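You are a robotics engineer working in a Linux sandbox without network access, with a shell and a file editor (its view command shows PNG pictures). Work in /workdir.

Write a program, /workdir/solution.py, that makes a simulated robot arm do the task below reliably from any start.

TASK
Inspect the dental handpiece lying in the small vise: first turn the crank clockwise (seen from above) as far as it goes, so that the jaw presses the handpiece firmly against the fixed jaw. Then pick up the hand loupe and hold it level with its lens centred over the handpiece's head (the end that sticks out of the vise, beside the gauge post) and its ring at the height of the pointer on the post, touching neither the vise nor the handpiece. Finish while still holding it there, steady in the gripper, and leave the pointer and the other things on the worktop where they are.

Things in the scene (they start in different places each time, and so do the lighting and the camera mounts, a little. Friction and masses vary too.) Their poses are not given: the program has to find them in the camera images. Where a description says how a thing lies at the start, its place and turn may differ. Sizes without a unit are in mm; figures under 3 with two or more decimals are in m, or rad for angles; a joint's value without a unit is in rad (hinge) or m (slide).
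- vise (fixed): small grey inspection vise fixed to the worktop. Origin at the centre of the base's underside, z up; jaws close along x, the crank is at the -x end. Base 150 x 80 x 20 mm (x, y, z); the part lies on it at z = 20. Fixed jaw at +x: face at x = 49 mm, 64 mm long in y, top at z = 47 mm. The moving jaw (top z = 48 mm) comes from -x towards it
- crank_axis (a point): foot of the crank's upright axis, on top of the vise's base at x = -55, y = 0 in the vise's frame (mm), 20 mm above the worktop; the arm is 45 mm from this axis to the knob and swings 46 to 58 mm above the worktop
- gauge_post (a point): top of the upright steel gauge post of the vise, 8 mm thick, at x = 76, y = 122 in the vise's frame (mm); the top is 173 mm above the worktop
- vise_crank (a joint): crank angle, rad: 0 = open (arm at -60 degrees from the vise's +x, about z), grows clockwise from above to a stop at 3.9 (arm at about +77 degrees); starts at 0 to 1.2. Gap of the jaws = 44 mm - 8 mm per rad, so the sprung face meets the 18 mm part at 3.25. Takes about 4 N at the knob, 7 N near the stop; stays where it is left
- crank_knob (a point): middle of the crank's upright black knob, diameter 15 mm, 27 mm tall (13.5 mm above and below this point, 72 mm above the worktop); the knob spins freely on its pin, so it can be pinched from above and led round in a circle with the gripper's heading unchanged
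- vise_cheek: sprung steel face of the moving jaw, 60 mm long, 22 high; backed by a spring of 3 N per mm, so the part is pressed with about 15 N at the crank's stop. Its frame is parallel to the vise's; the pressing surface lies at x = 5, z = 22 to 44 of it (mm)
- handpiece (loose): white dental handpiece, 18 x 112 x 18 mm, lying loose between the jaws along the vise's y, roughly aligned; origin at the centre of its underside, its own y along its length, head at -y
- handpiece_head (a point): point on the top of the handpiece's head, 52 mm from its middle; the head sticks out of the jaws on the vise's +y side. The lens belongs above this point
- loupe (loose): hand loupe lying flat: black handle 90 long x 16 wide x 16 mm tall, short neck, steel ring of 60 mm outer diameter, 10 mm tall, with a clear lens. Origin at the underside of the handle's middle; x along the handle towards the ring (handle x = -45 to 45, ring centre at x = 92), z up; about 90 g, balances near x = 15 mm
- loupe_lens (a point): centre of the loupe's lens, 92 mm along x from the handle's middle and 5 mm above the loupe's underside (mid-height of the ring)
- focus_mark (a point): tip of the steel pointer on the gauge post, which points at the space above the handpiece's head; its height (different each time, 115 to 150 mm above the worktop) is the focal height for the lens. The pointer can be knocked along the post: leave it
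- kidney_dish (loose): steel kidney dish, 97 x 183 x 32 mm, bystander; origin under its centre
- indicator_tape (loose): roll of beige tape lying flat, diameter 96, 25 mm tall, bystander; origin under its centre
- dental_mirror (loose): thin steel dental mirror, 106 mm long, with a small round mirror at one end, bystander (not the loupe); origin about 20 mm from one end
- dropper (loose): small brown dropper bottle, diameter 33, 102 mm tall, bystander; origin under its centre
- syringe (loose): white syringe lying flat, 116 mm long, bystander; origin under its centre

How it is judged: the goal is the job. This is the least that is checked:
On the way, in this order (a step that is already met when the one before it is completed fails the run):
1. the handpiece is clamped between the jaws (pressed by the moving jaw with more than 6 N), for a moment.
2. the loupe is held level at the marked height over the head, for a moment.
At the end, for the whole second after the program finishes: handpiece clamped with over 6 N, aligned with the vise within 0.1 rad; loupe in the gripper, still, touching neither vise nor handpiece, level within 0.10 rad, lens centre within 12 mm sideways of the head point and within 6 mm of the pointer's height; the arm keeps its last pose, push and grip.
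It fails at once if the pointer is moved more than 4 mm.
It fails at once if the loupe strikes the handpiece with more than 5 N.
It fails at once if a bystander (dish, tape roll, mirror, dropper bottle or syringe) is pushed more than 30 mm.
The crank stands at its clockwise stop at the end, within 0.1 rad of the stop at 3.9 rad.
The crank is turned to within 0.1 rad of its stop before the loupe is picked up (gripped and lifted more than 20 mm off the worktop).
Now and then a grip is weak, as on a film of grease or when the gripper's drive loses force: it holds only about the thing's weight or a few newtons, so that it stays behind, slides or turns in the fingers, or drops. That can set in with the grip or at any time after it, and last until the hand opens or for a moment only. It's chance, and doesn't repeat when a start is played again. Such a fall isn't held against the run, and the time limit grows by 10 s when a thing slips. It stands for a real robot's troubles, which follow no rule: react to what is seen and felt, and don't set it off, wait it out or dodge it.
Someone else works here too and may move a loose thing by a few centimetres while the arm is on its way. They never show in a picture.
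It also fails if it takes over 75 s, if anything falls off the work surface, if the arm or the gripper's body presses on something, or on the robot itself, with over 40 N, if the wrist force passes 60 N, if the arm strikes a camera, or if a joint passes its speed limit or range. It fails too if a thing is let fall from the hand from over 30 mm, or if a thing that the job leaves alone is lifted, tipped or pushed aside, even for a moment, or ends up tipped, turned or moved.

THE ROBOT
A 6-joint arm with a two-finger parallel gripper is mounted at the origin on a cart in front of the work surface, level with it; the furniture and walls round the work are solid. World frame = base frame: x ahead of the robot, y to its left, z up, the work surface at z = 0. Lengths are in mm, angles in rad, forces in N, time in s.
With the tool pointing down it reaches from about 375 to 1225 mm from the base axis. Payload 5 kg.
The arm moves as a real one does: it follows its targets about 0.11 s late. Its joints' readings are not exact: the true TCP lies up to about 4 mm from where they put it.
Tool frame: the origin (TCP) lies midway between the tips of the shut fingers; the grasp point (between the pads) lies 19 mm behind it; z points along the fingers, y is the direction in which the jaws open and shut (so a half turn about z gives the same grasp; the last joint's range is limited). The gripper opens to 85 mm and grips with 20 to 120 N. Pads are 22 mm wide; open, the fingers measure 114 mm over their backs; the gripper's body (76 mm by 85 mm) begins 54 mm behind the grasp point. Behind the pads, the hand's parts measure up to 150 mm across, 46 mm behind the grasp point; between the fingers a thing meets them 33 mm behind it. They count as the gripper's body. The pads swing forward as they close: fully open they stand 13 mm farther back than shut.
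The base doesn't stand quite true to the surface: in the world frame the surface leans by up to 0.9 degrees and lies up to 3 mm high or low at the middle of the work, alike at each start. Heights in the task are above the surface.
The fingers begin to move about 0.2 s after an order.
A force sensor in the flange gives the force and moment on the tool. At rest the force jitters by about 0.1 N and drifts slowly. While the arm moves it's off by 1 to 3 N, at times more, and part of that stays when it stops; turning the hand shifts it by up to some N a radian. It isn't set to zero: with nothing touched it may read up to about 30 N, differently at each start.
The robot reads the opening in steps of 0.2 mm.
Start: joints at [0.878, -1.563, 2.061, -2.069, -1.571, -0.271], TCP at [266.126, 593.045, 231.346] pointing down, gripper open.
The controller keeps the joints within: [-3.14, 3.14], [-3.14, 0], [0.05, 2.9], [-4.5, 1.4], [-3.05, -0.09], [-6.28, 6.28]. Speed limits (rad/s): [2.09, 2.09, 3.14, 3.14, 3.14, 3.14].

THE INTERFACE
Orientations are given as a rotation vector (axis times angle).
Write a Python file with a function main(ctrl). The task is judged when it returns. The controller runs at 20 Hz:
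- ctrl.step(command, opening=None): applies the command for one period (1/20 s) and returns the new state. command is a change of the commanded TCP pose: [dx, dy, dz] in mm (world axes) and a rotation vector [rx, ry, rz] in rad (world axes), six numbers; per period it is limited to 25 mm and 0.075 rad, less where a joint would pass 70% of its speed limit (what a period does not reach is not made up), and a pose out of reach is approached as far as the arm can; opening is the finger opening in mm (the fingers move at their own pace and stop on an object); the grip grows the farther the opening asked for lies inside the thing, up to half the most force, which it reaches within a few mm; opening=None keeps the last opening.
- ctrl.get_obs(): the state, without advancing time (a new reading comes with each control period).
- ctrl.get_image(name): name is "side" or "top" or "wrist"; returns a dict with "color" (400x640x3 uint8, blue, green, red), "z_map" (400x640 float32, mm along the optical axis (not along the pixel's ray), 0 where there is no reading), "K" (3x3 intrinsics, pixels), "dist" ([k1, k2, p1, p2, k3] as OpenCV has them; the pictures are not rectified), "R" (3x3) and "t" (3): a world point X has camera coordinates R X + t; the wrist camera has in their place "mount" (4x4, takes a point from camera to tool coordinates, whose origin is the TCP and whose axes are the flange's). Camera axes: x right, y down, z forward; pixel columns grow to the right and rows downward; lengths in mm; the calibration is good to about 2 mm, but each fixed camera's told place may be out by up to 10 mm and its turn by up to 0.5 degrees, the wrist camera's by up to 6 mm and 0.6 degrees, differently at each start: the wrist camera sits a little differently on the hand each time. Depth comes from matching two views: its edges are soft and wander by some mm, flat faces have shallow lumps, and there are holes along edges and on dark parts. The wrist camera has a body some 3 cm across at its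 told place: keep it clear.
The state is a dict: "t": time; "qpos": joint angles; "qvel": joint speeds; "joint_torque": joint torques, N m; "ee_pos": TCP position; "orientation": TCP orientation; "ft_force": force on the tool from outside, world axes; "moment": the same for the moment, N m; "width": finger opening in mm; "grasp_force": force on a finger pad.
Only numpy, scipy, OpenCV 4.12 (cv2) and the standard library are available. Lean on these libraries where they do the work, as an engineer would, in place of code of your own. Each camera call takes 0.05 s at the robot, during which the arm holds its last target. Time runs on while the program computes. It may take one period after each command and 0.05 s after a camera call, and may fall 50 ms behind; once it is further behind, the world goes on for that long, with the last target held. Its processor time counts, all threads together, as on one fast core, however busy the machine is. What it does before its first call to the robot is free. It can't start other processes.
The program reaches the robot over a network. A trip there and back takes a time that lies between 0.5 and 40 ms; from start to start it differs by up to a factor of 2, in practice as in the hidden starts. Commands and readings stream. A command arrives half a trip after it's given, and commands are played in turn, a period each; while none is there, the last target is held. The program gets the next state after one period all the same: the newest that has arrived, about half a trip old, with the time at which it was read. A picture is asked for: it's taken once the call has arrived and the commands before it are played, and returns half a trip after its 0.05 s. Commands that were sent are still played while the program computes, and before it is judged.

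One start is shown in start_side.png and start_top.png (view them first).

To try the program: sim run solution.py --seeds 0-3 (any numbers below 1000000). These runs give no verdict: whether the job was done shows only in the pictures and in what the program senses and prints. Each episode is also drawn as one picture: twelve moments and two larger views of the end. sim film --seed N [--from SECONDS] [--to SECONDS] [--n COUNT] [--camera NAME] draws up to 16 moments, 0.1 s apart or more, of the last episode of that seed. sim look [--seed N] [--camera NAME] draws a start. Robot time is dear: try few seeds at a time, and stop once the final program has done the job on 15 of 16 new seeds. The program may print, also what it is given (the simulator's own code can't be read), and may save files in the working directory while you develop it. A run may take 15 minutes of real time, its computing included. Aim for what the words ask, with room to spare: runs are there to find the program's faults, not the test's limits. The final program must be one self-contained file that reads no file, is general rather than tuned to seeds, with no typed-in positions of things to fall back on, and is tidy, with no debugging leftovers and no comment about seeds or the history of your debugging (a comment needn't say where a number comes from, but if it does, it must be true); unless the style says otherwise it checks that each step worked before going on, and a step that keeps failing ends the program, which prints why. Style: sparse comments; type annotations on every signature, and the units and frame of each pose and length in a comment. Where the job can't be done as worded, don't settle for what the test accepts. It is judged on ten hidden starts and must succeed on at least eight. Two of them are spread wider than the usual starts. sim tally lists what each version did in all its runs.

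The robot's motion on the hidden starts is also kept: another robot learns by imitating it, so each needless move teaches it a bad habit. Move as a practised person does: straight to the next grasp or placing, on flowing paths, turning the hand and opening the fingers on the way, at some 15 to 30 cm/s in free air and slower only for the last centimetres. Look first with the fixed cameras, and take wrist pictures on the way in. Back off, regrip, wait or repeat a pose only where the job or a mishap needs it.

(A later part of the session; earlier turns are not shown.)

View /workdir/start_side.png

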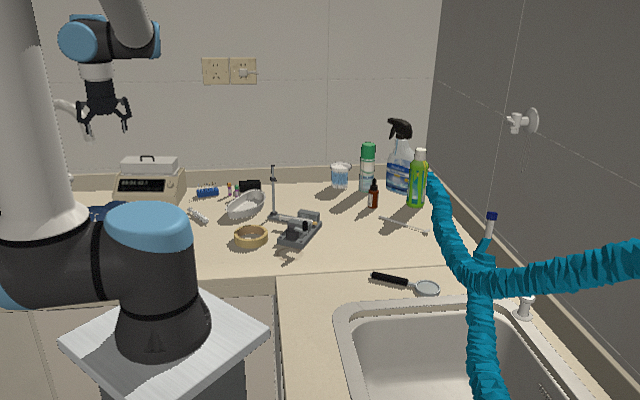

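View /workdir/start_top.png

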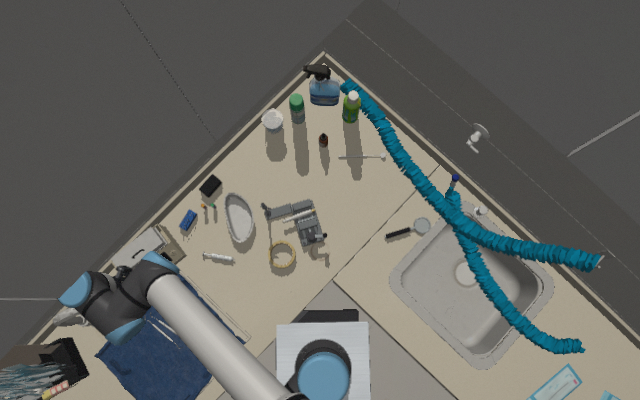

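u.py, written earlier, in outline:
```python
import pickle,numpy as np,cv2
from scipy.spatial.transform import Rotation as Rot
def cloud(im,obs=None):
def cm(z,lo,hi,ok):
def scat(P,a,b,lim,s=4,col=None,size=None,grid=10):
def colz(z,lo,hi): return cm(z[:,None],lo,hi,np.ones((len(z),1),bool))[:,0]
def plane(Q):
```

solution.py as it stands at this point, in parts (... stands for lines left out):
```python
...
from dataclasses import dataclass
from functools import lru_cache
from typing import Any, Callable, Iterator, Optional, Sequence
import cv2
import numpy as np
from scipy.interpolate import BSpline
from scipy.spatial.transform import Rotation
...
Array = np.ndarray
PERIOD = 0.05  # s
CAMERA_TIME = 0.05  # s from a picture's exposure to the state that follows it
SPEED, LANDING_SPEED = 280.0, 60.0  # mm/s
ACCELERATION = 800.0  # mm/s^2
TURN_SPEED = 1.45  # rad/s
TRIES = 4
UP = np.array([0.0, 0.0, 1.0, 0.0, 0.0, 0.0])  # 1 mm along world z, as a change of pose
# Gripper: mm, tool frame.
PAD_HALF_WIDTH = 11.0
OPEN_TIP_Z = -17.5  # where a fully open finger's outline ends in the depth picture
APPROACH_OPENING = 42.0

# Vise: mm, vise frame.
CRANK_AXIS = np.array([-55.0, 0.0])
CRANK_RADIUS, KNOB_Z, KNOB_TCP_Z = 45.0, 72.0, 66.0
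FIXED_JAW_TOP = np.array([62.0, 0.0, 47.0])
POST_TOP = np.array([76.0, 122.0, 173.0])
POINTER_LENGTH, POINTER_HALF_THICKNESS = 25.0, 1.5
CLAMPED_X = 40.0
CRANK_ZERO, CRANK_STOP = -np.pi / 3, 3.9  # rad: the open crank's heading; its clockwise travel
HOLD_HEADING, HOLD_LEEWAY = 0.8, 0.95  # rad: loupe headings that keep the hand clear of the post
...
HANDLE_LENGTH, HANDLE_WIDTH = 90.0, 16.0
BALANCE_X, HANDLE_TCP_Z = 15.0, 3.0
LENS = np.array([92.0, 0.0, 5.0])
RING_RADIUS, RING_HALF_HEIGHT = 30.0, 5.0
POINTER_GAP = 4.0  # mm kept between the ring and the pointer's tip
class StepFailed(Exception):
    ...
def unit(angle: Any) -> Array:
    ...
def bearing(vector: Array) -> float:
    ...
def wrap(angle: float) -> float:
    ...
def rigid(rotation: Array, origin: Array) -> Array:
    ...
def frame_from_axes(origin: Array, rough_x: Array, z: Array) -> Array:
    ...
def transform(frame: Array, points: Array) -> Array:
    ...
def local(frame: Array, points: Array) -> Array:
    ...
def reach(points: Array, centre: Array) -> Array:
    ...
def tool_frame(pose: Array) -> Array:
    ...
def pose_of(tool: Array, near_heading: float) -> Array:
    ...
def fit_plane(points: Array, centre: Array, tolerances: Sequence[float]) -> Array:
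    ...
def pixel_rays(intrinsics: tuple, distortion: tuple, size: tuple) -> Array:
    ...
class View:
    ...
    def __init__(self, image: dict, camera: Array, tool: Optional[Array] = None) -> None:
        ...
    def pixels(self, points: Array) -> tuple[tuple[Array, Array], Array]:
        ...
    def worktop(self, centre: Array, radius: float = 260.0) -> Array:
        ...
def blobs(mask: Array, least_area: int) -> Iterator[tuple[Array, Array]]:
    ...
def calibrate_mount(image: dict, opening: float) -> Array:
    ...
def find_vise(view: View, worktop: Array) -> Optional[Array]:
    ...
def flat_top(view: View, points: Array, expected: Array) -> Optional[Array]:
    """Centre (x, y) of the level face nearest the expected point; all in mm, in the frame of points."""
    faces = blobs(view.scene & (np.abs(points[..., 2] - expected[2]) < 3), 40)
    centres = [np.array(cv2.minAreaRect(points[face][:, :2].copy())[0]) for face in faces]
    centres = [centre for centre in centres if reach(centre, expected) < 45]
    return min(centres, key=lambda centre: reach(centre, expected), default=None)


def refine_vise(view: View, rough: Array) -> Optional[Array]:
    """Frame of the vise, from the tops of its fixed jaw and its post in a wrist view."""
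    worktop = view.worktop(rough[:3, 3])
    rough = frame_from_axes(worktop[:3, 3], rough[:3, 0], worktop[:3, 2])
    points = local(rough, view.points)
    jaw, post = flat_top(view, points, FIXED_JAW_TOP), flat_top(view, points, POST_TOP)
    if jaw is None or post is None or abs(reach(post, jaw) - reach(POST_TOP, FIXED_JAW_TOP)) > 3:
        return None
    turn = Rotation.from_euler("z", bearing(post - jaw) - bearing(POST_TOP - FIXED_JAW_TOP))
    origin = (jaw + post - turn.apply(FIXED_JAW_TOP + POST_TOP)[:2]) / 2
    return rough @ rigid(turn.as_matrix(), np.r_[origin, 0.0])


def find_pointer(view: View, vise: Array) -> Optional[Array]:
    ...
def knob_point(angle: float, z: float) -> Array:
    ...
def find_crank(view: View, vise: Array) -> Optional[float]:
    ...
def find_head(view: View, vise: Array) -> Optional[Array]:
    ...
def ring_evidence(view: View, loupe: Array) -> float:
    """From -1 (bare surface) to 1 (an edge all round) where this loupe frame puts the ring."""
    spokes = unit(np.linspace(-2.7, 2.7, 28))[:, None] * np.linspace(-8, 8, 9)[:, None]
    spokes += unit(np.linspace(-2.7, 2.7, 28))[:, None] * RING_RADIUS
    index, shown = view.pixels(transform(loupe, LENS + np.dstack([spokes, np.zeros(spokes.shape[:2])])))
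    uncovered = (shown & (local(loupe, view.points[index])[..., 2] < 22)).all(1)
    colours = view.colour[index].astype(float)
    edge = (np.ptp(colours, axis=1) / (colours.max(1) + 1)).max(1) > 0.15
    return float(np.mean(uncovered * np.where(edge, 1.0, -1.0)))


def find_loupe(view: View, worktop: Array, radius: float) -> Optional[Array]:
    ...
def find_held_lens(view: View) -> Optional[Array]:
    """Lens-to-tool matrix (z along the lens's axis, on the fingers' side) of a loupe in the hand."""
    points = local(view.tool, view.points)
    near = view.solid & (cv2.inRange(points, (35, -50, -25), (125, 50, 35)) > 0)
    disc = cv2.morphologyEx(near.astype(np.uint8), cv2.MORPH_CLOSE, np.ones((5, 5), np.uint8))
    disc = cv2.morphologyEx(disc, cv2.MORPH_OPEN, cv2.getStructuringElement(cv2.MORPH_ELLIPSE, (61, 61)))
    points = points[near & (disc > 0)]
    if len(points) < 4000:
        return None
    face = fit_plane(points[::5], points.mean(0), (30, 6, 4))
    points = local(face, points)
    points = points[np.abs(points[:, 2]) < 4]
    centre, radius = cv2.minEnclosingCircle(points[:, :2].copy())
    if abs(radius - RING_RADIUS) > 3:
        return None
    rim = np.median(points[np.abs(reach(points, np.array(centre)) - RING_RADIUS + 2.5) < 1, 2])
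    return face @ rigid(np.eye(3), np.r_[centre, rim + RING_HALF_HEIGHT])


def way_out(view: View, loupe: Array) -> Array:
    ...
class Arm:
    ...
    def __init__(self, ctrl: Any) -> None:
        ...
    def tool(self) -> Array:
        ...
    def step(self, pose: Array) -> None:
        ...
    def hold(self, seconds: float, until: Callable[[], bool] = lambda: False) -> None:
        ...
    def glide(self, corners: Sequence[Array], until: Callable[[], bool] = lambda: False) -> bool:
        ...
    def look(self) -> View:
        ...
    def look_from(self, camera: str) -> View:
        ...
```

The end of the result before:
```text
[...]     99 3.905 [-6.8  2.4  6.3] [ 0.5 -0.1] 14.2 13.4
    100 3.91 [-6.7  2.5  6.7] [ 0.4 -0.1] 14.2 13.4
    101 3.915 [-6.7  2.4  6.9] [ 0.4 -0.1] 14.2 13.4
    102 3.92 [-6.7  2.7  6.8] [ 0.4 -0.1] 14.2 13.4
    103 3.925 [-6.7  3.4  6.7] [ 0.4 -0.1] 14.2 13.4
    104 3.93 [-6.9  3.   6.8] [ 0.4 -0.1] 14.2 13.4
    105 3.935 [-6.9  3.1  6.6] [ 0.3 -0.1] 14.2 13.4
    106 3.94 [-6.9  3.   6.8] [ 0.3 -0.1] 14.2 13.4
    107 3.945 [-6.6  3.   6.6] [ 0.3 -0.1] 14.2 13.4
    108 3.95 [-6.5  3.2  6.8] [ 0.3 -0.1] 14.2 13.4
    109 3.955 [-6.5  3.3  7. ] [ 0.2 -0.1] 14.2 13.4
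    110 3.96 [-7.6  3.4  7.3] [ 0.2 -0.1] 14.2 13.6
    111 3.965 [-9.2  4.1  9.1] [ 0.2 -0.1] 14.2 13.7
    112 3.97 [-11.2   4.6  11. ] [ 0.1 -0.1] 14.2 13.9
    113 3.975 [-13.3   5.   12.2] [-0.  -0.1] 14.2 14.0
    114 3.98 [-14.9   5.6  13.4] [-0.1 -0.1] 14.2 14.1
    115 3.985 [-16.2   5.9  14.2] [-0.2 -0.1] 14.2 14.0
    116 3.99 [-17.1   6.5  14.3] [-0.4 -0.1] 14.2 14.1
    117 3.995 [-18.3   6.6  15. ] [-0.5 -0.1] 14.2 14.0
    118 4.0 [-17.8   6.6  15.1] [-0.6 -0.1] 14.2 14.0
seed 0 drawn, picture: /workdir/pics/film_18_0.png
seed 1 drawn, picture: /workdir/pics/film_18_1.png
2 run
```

```bash
cd /workdir; python3 - <<'E'
s=open('solution.py').read()
s=s.replace('''    disc = cv2.morphologyEx(disc, cv2.MORPH_OPEN, cv2.getStructuringElement(cv2.MORPH_ELLIPSE, (61, 61)))
    points = points[near & (disc > 0)]
''','''    thickness = cv2.distanceTransform(disc, cv2.DIST_L2, 5)
    off_core = (thickness < 0.7 * thickness.max()).astype(np.uint8)  # drops the neck and the pointer
    points = points[near & (cv2.distanceTransform(off_core, cv2.DIST_L2, 5) < 0.7 * thickness.max())]
''').replace("(125, 50, 35)","(125, 50, 22)")
s=s.replace('''    spokes = unit(np.linspace(-2.7, 2.7, 28))[:, None] * np.linspace(-8, 8, 9)[:, None]
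    spokes += unit(np.linspace(-2.7, 2.7, 28))[:, None] * RING_RADIUS
''','''    spokes = unit(np.linspace(-2.7, 2.7, 28))[:, None] * (RING_RADIUS + np.linspace(-8, 8, 9))[:, None]
''')
s+='''
    def push(self, tare: Array) -> float:
        """Size of the force on the tool, N, relative to an earlier reading."""
        return float(np.linalg.norm(self.state["ft_force"] - tare))

    def pinches(self, width: float) -> bool:
        """Whether the fingers press on something of this width (mm)."""
        return abs(self.state["width"] - width) < 3 and self.state["grasp_force"] > 6

    def grip(self, width: float, squeeze: float) -> bool:
        """Close on a thing of this width, asking for an opening narrower by squeeze (mm)."""
        self.opening = width - squeeze
        self.hold(0.9, lambda: self.pinches(width))
        return self.pinches(width)

    def release(self) -> None:
        self.opening = APPROACH_OPENING
        self.hold(0.8, lambda: self.state["width"] > 21)


# ---------------------------------------------------------------- clamping the handpiece

def over_vise(vise: Array, point: Array) -> Array:
    """Pose at a point (mm, vise frame), with the camera on the side of the jaws."""
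    return np.r_[transform(vise, np.asarray(point, float)), bearing(vise[:3, 0]), 0.0, 0.0]


def survey_vise(arm: Arm, rough: Array) -> tuple[Array, Array, float]:
    """Look on the way to the crank: the vise's frame, the pointer's tip (mm, vise frame), the crank angle."""
    viewpoint = over_vise(rough, [-20, 70, 210])
    arm.opening = APPROACH_OPENING
    arm.glide([over_vise(rough, point) for point in ([-20, 130, 225], [-20, 20, 205], [-55, -40, 130])],
              lambda: local(rough, arm.state["ee_pos"])[1] < 95)
    for attempt in range(TRIES):
        view = arm.look()
        vise = refine_vise(view, rough)
        if vise is not None:
            pointer, angle = find_pointer(view, vise), find_crank(view, vise)
            if pointer is not None and angle is not None:
                return vise, pointer, angle
        arm.glide([viewpoint + np.r_[25 * unit(2.0 * attempt), 20, 0, 0, 0]])
    raise StepFailed("the vise's jaw, post, pointer and knob could not all be made out")


def lead_knob(arm: Arm, vise: Array, angle: float, tare: Array) -> None:
    """Lead the pinched knob from this crank angle (rad) until it stops or is lost, yielding radially."""
    give, rate = np.zeros(3), 0.0  # mm, vise frame; rad/s
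    while angle < CRANK_STOP + 0.3 and arm.state["grasp_force"] > 1 and arm.push(tare) < 40:
        force = vise[:3, :2].T @ (arm.state["ft_force"] - tare)
        outward = unit(CRANK_ZERO - angle)
        radial, drag = force @ outward, force @ unit(CRANK_ZERO - angle + np.pi / 2)
        if angle > CRANK_STOP - 0.05 and drag > 12:
            return
        give[:2] += 0.02 * radial * outward
        braking = np.sqrt(0.3 ** 2 + 16 * max(CRANK_STOP - 0.06 - angle, 0))
        rate = min(rate + 0.5, braking, float(np.interp(abs(radial), [8, 22], [2.8, 0.4])))
        angle += rate * PERIOD
        arm.step(over_vise(vise, knob_point(angle, KNOB_TCP_Z) + give))


def clamp(arm: Arm, vise: Array, angle: float, onward: Array) -> Array:
    """Turn the crank to its stop and set off for the onward pose. Returns the head point (mm, vise frame)."""
    for _ in range(TRIES):
        knob = over_vise(vise, knob_point(angle, KNOB_TCP_Z))
        arm.glide([knob + 55 * UP, knob + 30 * UP, knob])
        tare = arm.state["ft_force"].copy()
        if arm.grip(KNOB_WIDTH, 1.3):
            lead_knob(arm, vise, angle, tare)
        arm.release()
        above = arm.pose + 75 * UP
        arm.glide([above, onward], lambda: arm.state["ee_pos"][2] > knob[2] + 28)
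        view = arm.look()
        seen, head = find_crank(view, vise), find_head(view, vise)
        if seen is None or (head is None and seen > CRANK_STOP - 0.06):
            arm.glide([over_vise(vise, [-60, 0, 170])])
            view = arm.look()
            seen, head = find_crank(view, vise), find_head(view, vise)
        if seen is None:
            raise StepFailed("the crank's knob is not to be seen")
        if seen > CRANK_STOP - 0.06:
            if head is None:
                raise StepFailed("the handpiece does not lie squarely in the jaws")
            return head
        angle = seen
        print(f"The crank stands at {angle:.2f} rad, short of its stop: taking the knob again.")
    raise StepFailed("the crank could not be turned to its stop")


# ---------------------------------------------------------------- holding the loupe

def grasp_pose(loupe: Array, near_heading: float) -> Array:
    """Pose that grips the loupe where it balances, with the camera over the lens."""
    return pose_of(loupe @ tool_frame(np.array([BALANCE_X, 0, HANDLE_TCP_Z, 0, 0, 0])), near_heading)


def spot_loupe(arm: Arm, near: Array) -> tuple[Array, View]:
    """The loupe's frame and the view it was found in, given a point (mm, world) it was near."""
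    for camera in ("wrist", "top", "side"):
        view = arm.look() if camera == "wrist" else arm.look_from(camera)
        loupe = find_loupe(view, view.worktop(near), 300)
        if loupe is not None:
            return loupe, view
    arm.glide([np.r_[near[:2] - 40 * unit(arm.pose[3]), 220.0, arm.pose[3], 0.0, 0.0]])
    view = arm.look()
    loupe = find_loupe(view, view.worktop(near), 400)
    if loupe is None:
        raise StepFailed("the loupe is not to be seen")
    return loupe, view


def reach_loupe(arm: Arm, loupe: Array) -> Array:
    """Come down round the handle, looking on the way in case it was moved. Returns way_out's shift."""
    grasp = grasp_pose(loupe, arm.pose[3])
    for look_height in [105] + [45] * TRIES:
        arm.glide([grasp + (look_height + 20) * UP * (look_height > 45) + 60 * UP * (look_height == 45), grasp],
                  lambda: np.linalg.norm(arm.pose[:3] - grasp[:3]) < look_height)
        loupe, view = spot_loupe(arm, loupe[:3, 3])
        aimed_at, grasp = grasp, grasp_pose(loupe, grasp[3])
        if look_height == 45 and view.tool is not None and reach(grasp, aimed_at) < 8:
            arm.glide([grasp + 18 * UP, grasp])
            return way_out(view, loupe)
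    raise StepFailed("the loupe's place could not be confirmed from close by")


def lens_target(head: Array, pointer: Array) -> Array:
    """Where the lens belongs (mm, vise frame): over the head, but with the ring just clear of the pointer."""
    crowding = RING_RADIUS + POINTER_GAP - reach(pointer, head)
    return np.r_[head + np.clip(crowding, 0, 8) * unit(bearing(head - pointer[:2])), pointer[2]]


def present_loupe(arm: Arm, vise: Array, target: Array, shift: Array) -> bool:
    """Bring the gripped lens to target (mm, vise frame) and see it steady there; False if it slips.

    shift (mm, world) frees the loupe before it is lifted.
    """
    middle = bearing(vise[:3, 0]) + HOLD_HEADING
    off_middle = wrap(arm.pose[3] - middle)
    heading = arm.pose[3] - off_middle + np.clip(off_middle, -HOLD_LEEWAY, HOLD_LEEWAY)
    wanted = frame_from_axes(transform(vise, target), np.r_[unit(heading), 0.0], -vise[:3, 2])
    from_post = np.r_[vise[:3, :2] @ unit(bearing(target - POST_TOP)), 0, 0, 0]

    def slipping() -> bool:
        return not arm.pinches(HANDLE_WIDTH)

    def holding_pose(held: Array) -> Array:
        return pose_of(wanted @ np.linalg.inv(held), heading)

    goal = holding_pose(rigid(np.eye(3), np.array([LENS[0] - BALANCE_X, 0, HANDLE_TCP_Z - LENS[2]])))
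    free = arm.pose + np.r_[shift, 0, 0, 0] + 4 * UP
    lifted = free + 130 * UP
    arm.glide([free] * (2 * shift.any()) + [lifted, goal + 45 * from_post, goal],
              lambda: slipping() or arm.state["ee_pos"][2] > free[2] + 95)
    lens = None if slipping() else find_held_lens(arm.look())
    if lens is None or not arm.glide([holding_pose(lens) + 45 * from_post, holding_pose(lens)], slipping):
        return False
    for _ in range(TRIES):
        arm.hold(0.25, slipping)
        earlier, lens = lens, find_held_lens(arm.look())
        if lens is None or slipping():
            return False
        if np.linalg.norm((lens - earlier)[:3, 3]) < 1.5 and np.linalg.norm((lens - earlier)[:3, 2]) < 0.025:
            return True
        arm.glide([holding_pose(lens)])
    return False


def set_down(arm: Arm, grasp: Array) -> None:
    """Return a slipping loupe to the pose where it was gripped, unless it falls first, and let go."""
    def dropped() -> bool:
        return arm.state["width"] < HANDLE_WIDTH - 4

    if not dropped():
        tare = arm.state["ft_force"].copy()
        above = np.r_[grasp[:2], arm.pose[2], grasp[3:]]
        arm.glide([above, grasp + 6 * UP], lambda: dropped() or arm.push(tare) > 8)
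    arm.release()


def inspect(arm: Arm, vise: Array, target: Array, loupe: Array) -> None:
    """Pick up the loupe and hold its lens at target (mm, vise frame)."""
    for _ in range(TRIES):
        shift = reach_loupe(arm, loupe)
        grasp = arm.pose
        if arm.grip(HANDLE_WIDTH, 10) and present_loupe(arm, vise, target, shift):
            return
        print("The loupe is not firm in the fingers: taking it again.")
        set_down(arm, grasp)
        arm.glide([arm.pose + max(grasp[2] + 60 - arm.pose[2], 0) * UP])
        loupe, _ = spot_loupe(arm, arm.pose[:3])
    raise StepFailed("the loupe keeps slipping from the fingers")


def main(ctrl: Any) -> None:
    try:
        arm = Arm(ctrl)
        overhead = arm.look_from("top")
        worktop = overhead.worktop(np.median(overhead.points[180:220, 300:340], (0, 1)), 450)
        rough_vise, loupe = find_vise(overhead, worktop), find_loupe(overhead, worktop, 600)
        if rough_vise is None:
            raise StepFailed("the vise is not to be seen")
        if loupe is None:
            side = arm.look_from("side")
            loupe = find_loupe(side, side.worktop(worktop[:3, 3], 450), 600)
        if loupe is None:
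            raise StepFailed("the loupe is not to be seen")
        vise, pointer, angle = survey_vise(arm, rough_vise)
        head = clamp(arm, vise, angle, grasp_pose(loupe, bearing(vise[:3, 0])) + 125 * UP)
        inspect(arm, vise, lens_target(head, pointer), loupe)
        print(f"Done: handpiece clamped, lens held over its head at {pointer[2]:.0f} mm.")
    except StepFailed as failure:
        print(f"Stopped: {failure}.")
'''
s=s.replace("CRANK_RADIUS, KNOB_Z, KNOB_TCP_Z = 45.0, 72.0, 66.0","CRANK_RADIUS, KNOB_WIDTH, KNOB_Z, KNOB_TCP_Z = 45.0, 15.0, 72.0, 66.0")
open('solution.py','w').write(s)
E
cat > dbg_tail.py <<'E'

import pickle,traceback
_main=main
def main(ctrl):
    np.set_printoptions(precision=2,suppress=True,linewidth=170)
    log=[];pics=[]
    class C:
        def step(s,c,o=None):
            r=ctrl.step(c,o);log.append(dict(r,cmd=c,op=o));return r
        def get_obs(s): return ctrl.get_obs()
        def get_image(s,n):
            a=ctrl.get_obs();im=ctrl.get_image(n);pics.append((im,a,ctrl.get_obs()));return im
    res={}
    def wrapf(n):
        f=globals()[n]
        def g(*a):
            r=f(*a);o=r;res[n]=r
            if isinstance(r,np.ndarray) and r.shape==(4,4):o=np.r_[r[:3,3],bearing(r[:3,0]),r[:2,2]]
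            if n=='lead_knob':o=(local(a[1],a[0].pose[:3]),a[0].state['ft_force']-a[3],a[0].state['grasp_force'])
            if n=='lens_target':o=(r,r[:2]-a[0])
            if n!='way_out' or r.any():print('%.2f'%ctrl.get_obs()['t'],n,o)
            return r
        globals()[n]=g
    for n in 'refine_vise find_crank lead_knob find_loupe find_held_lens way_out lens_target'.split():wrapf(n)
    try:_main(C())
    except Exception:print(traceback.format_exc())
    try:
        for i in range(20):o=ctrl.step([0]*6)
        c=C();im=c.get_image('wrist');c.get_image('side');T=rigid(Rotation.from_rotvec(o['orientation']).as_matrix(),o['ee_pos'])
        v=View(im,T@calibrate_mount(pics[0][0],pics[0][1]['width']),T);V=res['refine_vise'];L=np.linalg.inv(V)@T@find_held_lens(v)
        p=find_pointer(v,V);j=flat_top(v,local(V,v.points),FIXED_JAW_TOP)
        print('CHECK lens-target',L[:3,3]-res['lens_target'],'tilt',L[:2,2],'lens-pointer z',None if p is None else round(L[2,3]-p[2],1),'jaw',j,'grip',round(o['grasp_force']))
    except Exception:print('CHECK FAILED')
    pickle.dump(dict(log=log,pics=pics,res=res),open('data/r_%08.3f.pkl'%abs(pics[1][0]['t'][0]),'wb'));print('r_%08.3f'%abs(pics[1][0]['t'][0]))
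E
cat > r.sh <<'E'
cat solution.py dbg_tail.py > dbg.py; sim run dbg.py --seeds $1 > last.txt; cat last.txt >> all.txt
E
sh r.sh 0-3; cat last.txt
```

```text
seed 0: ran (14.37 s, 0.17 s of it while the program computed)
  peaks (forces smoothed over 0.04 s; joint_speed as a share of its limit): {'wrist_N': 31.23, 'joint_speed': 0.33}
  printed:
    0.31 find_loupe [ 596.72 -200.21    0.89   -2.05    0.01   -0.01]
    2.68 refine_vise [559.84  49.52   3.29  -0.39   0.    -0.01]
    2.68 find_crank 0.634253875382035
    6.13 lead_knob (array([-39.75,  41.68,  66.  ]), array([-12.35,  10.81,   5.08]), 18.150192750035785)
    6.96 find_crank 3.877832117600531
    6.96 lens_target (array([ 40.84,  74.63, 148.26]), array([-0.18, -0.24]))
    7.88 find_loupe [ 598.6  -197.83    1.62   -2.06   -0.     -0.  ]
    8.41 find_loupe [ 598.17 -198.66    1.29   -2.06   -0.     -0.  ]
    10.23 find_held_lens [76.37  0.84 -1.91  0.    0.   -0.  ]
    11.91 find_held_lens [76.51  0.79 -1.93  0.    0.   -0.  ]
    Done: handpiece clamped, lens held over its head at 148 mm.
    13.06 find_held_lens [76.39  0.63 -1.94  0.    0.01 -0.  ]
    CHECK lens-target [-0.01  0.19 -0.06] tilt [ 0. -0.] lens-pointer z -0.1 jaw [62.93 -4.73] grip 60
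    r_0024.646
seed 1: stopped at 10.14 s: the arm or the gripper's body pressed on something with over 40 N (arm wrist2 on wall_tap_c0) (10.14 s, 0.16 s of it while the program computed)
  peaks (forces smoothed over 0.04 s; joint_speed as a share of its limit): {'wrist_N': 33.88, 'joint_speed': 0.53}
  printed:
    0.29 find_loupe [ 611.14 -244.91   -4.24   -2.89    0.01   -0.01]
    2.82 refine_vise [652.78   7.93   1.21   0.36   0.01  -0.01]
    2.82 find_crank 0.658261454942023
    6.22 lead_knob (array([-40.55,  42.78,  66.  ]), array([-18.47,  -0.99,  15.64]), 18.96438456955366)
    7.04 find_crank 3.9353148559894136
    7.04 lens_target (array([ 40.12,  72.03, 116.8 ]), array([0., 0.]))
    8.78 find_loupe None
    8.84 find_loupe [ 600.81 -513.67   -6.42    0.85    0.01   -0.01]
seed 2: ran (14.16 s, 0.17 s of it while the program computed)
  peaks (forces smoothed over 0.04 s; joint_speed as a share of its limit): {'wrist_N': 40.36, 'joint_speed': 0.28}; upsets: ['loupe was moved 19 mm at 3.7 s']
  printed:
    0.32 find_loupe [ 564.88 -203.22    5.3    -0.32    0.     -0.01]
    2.95 refine_vise [502.99 -69.36   3.2   -0.34   0.01   0.  ]
    2.95 find_crank 0.2994770941367965
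    6.45 lead_knob (array([-41.23,  43.11,  66.  ]), array([-14.45,  10.49,  20.44]), 19.76446222892264)
    7.28 find_crank 3.8916978197580976
    7.28 lens_target (array([ 40.18,  75.12, 138.47]), array([-0.36, -0.46]))
    7.97 find_loupe [ 574.86 -216.19    0.51   -0.32    0.01    0.  ]
    8.51 find_loupe [ 576.66 -215.72    0.34   -0.32    0.01    0.  ]
    10.34 find_held_lens [76.68  1.52 -2.16  0.    0.   -0.  ]
    11.68 find_held_lens [76.67  1.35 -2.12 -0.    0.01  0.  ]
    Done: handpiece clamped, lens held over its head at 138 mm.
    12.84 find_held_lens [76.66  1.64 -2.15  0.    0.01 -0.  ]
    CHECK lens-target [-0.1  -0.11 -0.1 ] tilt [ 0. -0.] lens-pointer z 0.0 jaw [62.49 -2.69] grip 60
    r_0031.470
seed 3: ran (14.65 s, 0.17 s of it while the program computed)
  peaks (forces smoothed over 0.04 s; joint_speed as a share of its limit): {'wrist_N': 33.97, 'joint_speed': 0.56}; upsets: ['loupe was moved 25 mm at 3.1 s']
  printed:
    0.33 find_loupe [ 574.79 -203.37    0.62    2.55    0.01    0.  ]
    2.65 refine_vise [595.52  67.74   3.38   0.07   0.01  -0.01]
    2.65 find_crank 0.8513668033663535
    6.30 lead_knob (array([-37.8 ,  40.76,  66.  ]), array([-13.47,  -1.15,  12.98]), 18.900790916522965)
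    7.13 find_crank 3.949596862638224
    7.13 lens_target (array([ 40.13,  69.75, 119.35]), array([0., 0.]))
    8.52 find_loupe [ 565.32 -171.98    1.74    2.55    0.01    0.  ]
    9.05 find_loupe [ 566.34 -171.15    0.94    2.55    0.01    0.  ]
    10.88 find_held_lens [77.01  0.5  -2.13  0.    0.   -0.  ]
    12.17 find_held_lens [77.16  0.35 -2.13 -0.    0.    0.  ]
    Done: handpiece clamped, lens held over its head at 119 mm.
    13.33 find_held_lens [77.3   0.61 -2.07 -0.    0.    0.  ]
    CHECK lens-target [ 0.    0.31 -0.12] tilt [ 0. -0.] lens-pointer z 0.9 jaw [51.54 -3.9 ] grip 59
    r_0014.688
seed 0 drawn, picture: /workdir/pics/film_22_0.png
seed 1 drawn, picture: /workdir/pics/film_22_1.png
seed 2 drawn, picture: /workdir/pics/film_22_2.png
seed 3 drawn, picture: /workdir/pics/film_22_3.png
4 run
```

View /workdir/pics/film_22_0.png

View /workdir/pics/film_22_1.png

```bash
cd /workdir; cat > show.py <<'E'
from u import *
import sys
ims=[]
for k in sys.argv[1:]:
    d=pickle.load(open(f'data/{k}.pkl','rb'))
    for i,p in enumerate(d['pics']):
        if i>1: ims.append(cv2.putText(p[0]['color'].copy(),'%d %.2f'%(i,p[2]['t']),(5,20),0,.7,(0,0,255),2))
ims=ims[:15]
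while len(ims)%3:ims.append(ims[0]*0)
cv2.imwrite('a.png',np.vstack([np.hstack(ims[i:i+3]) for i in range(0,len(ims),3)]))
E
python3 show.py r_0024.646
```

View /workdir/a.png

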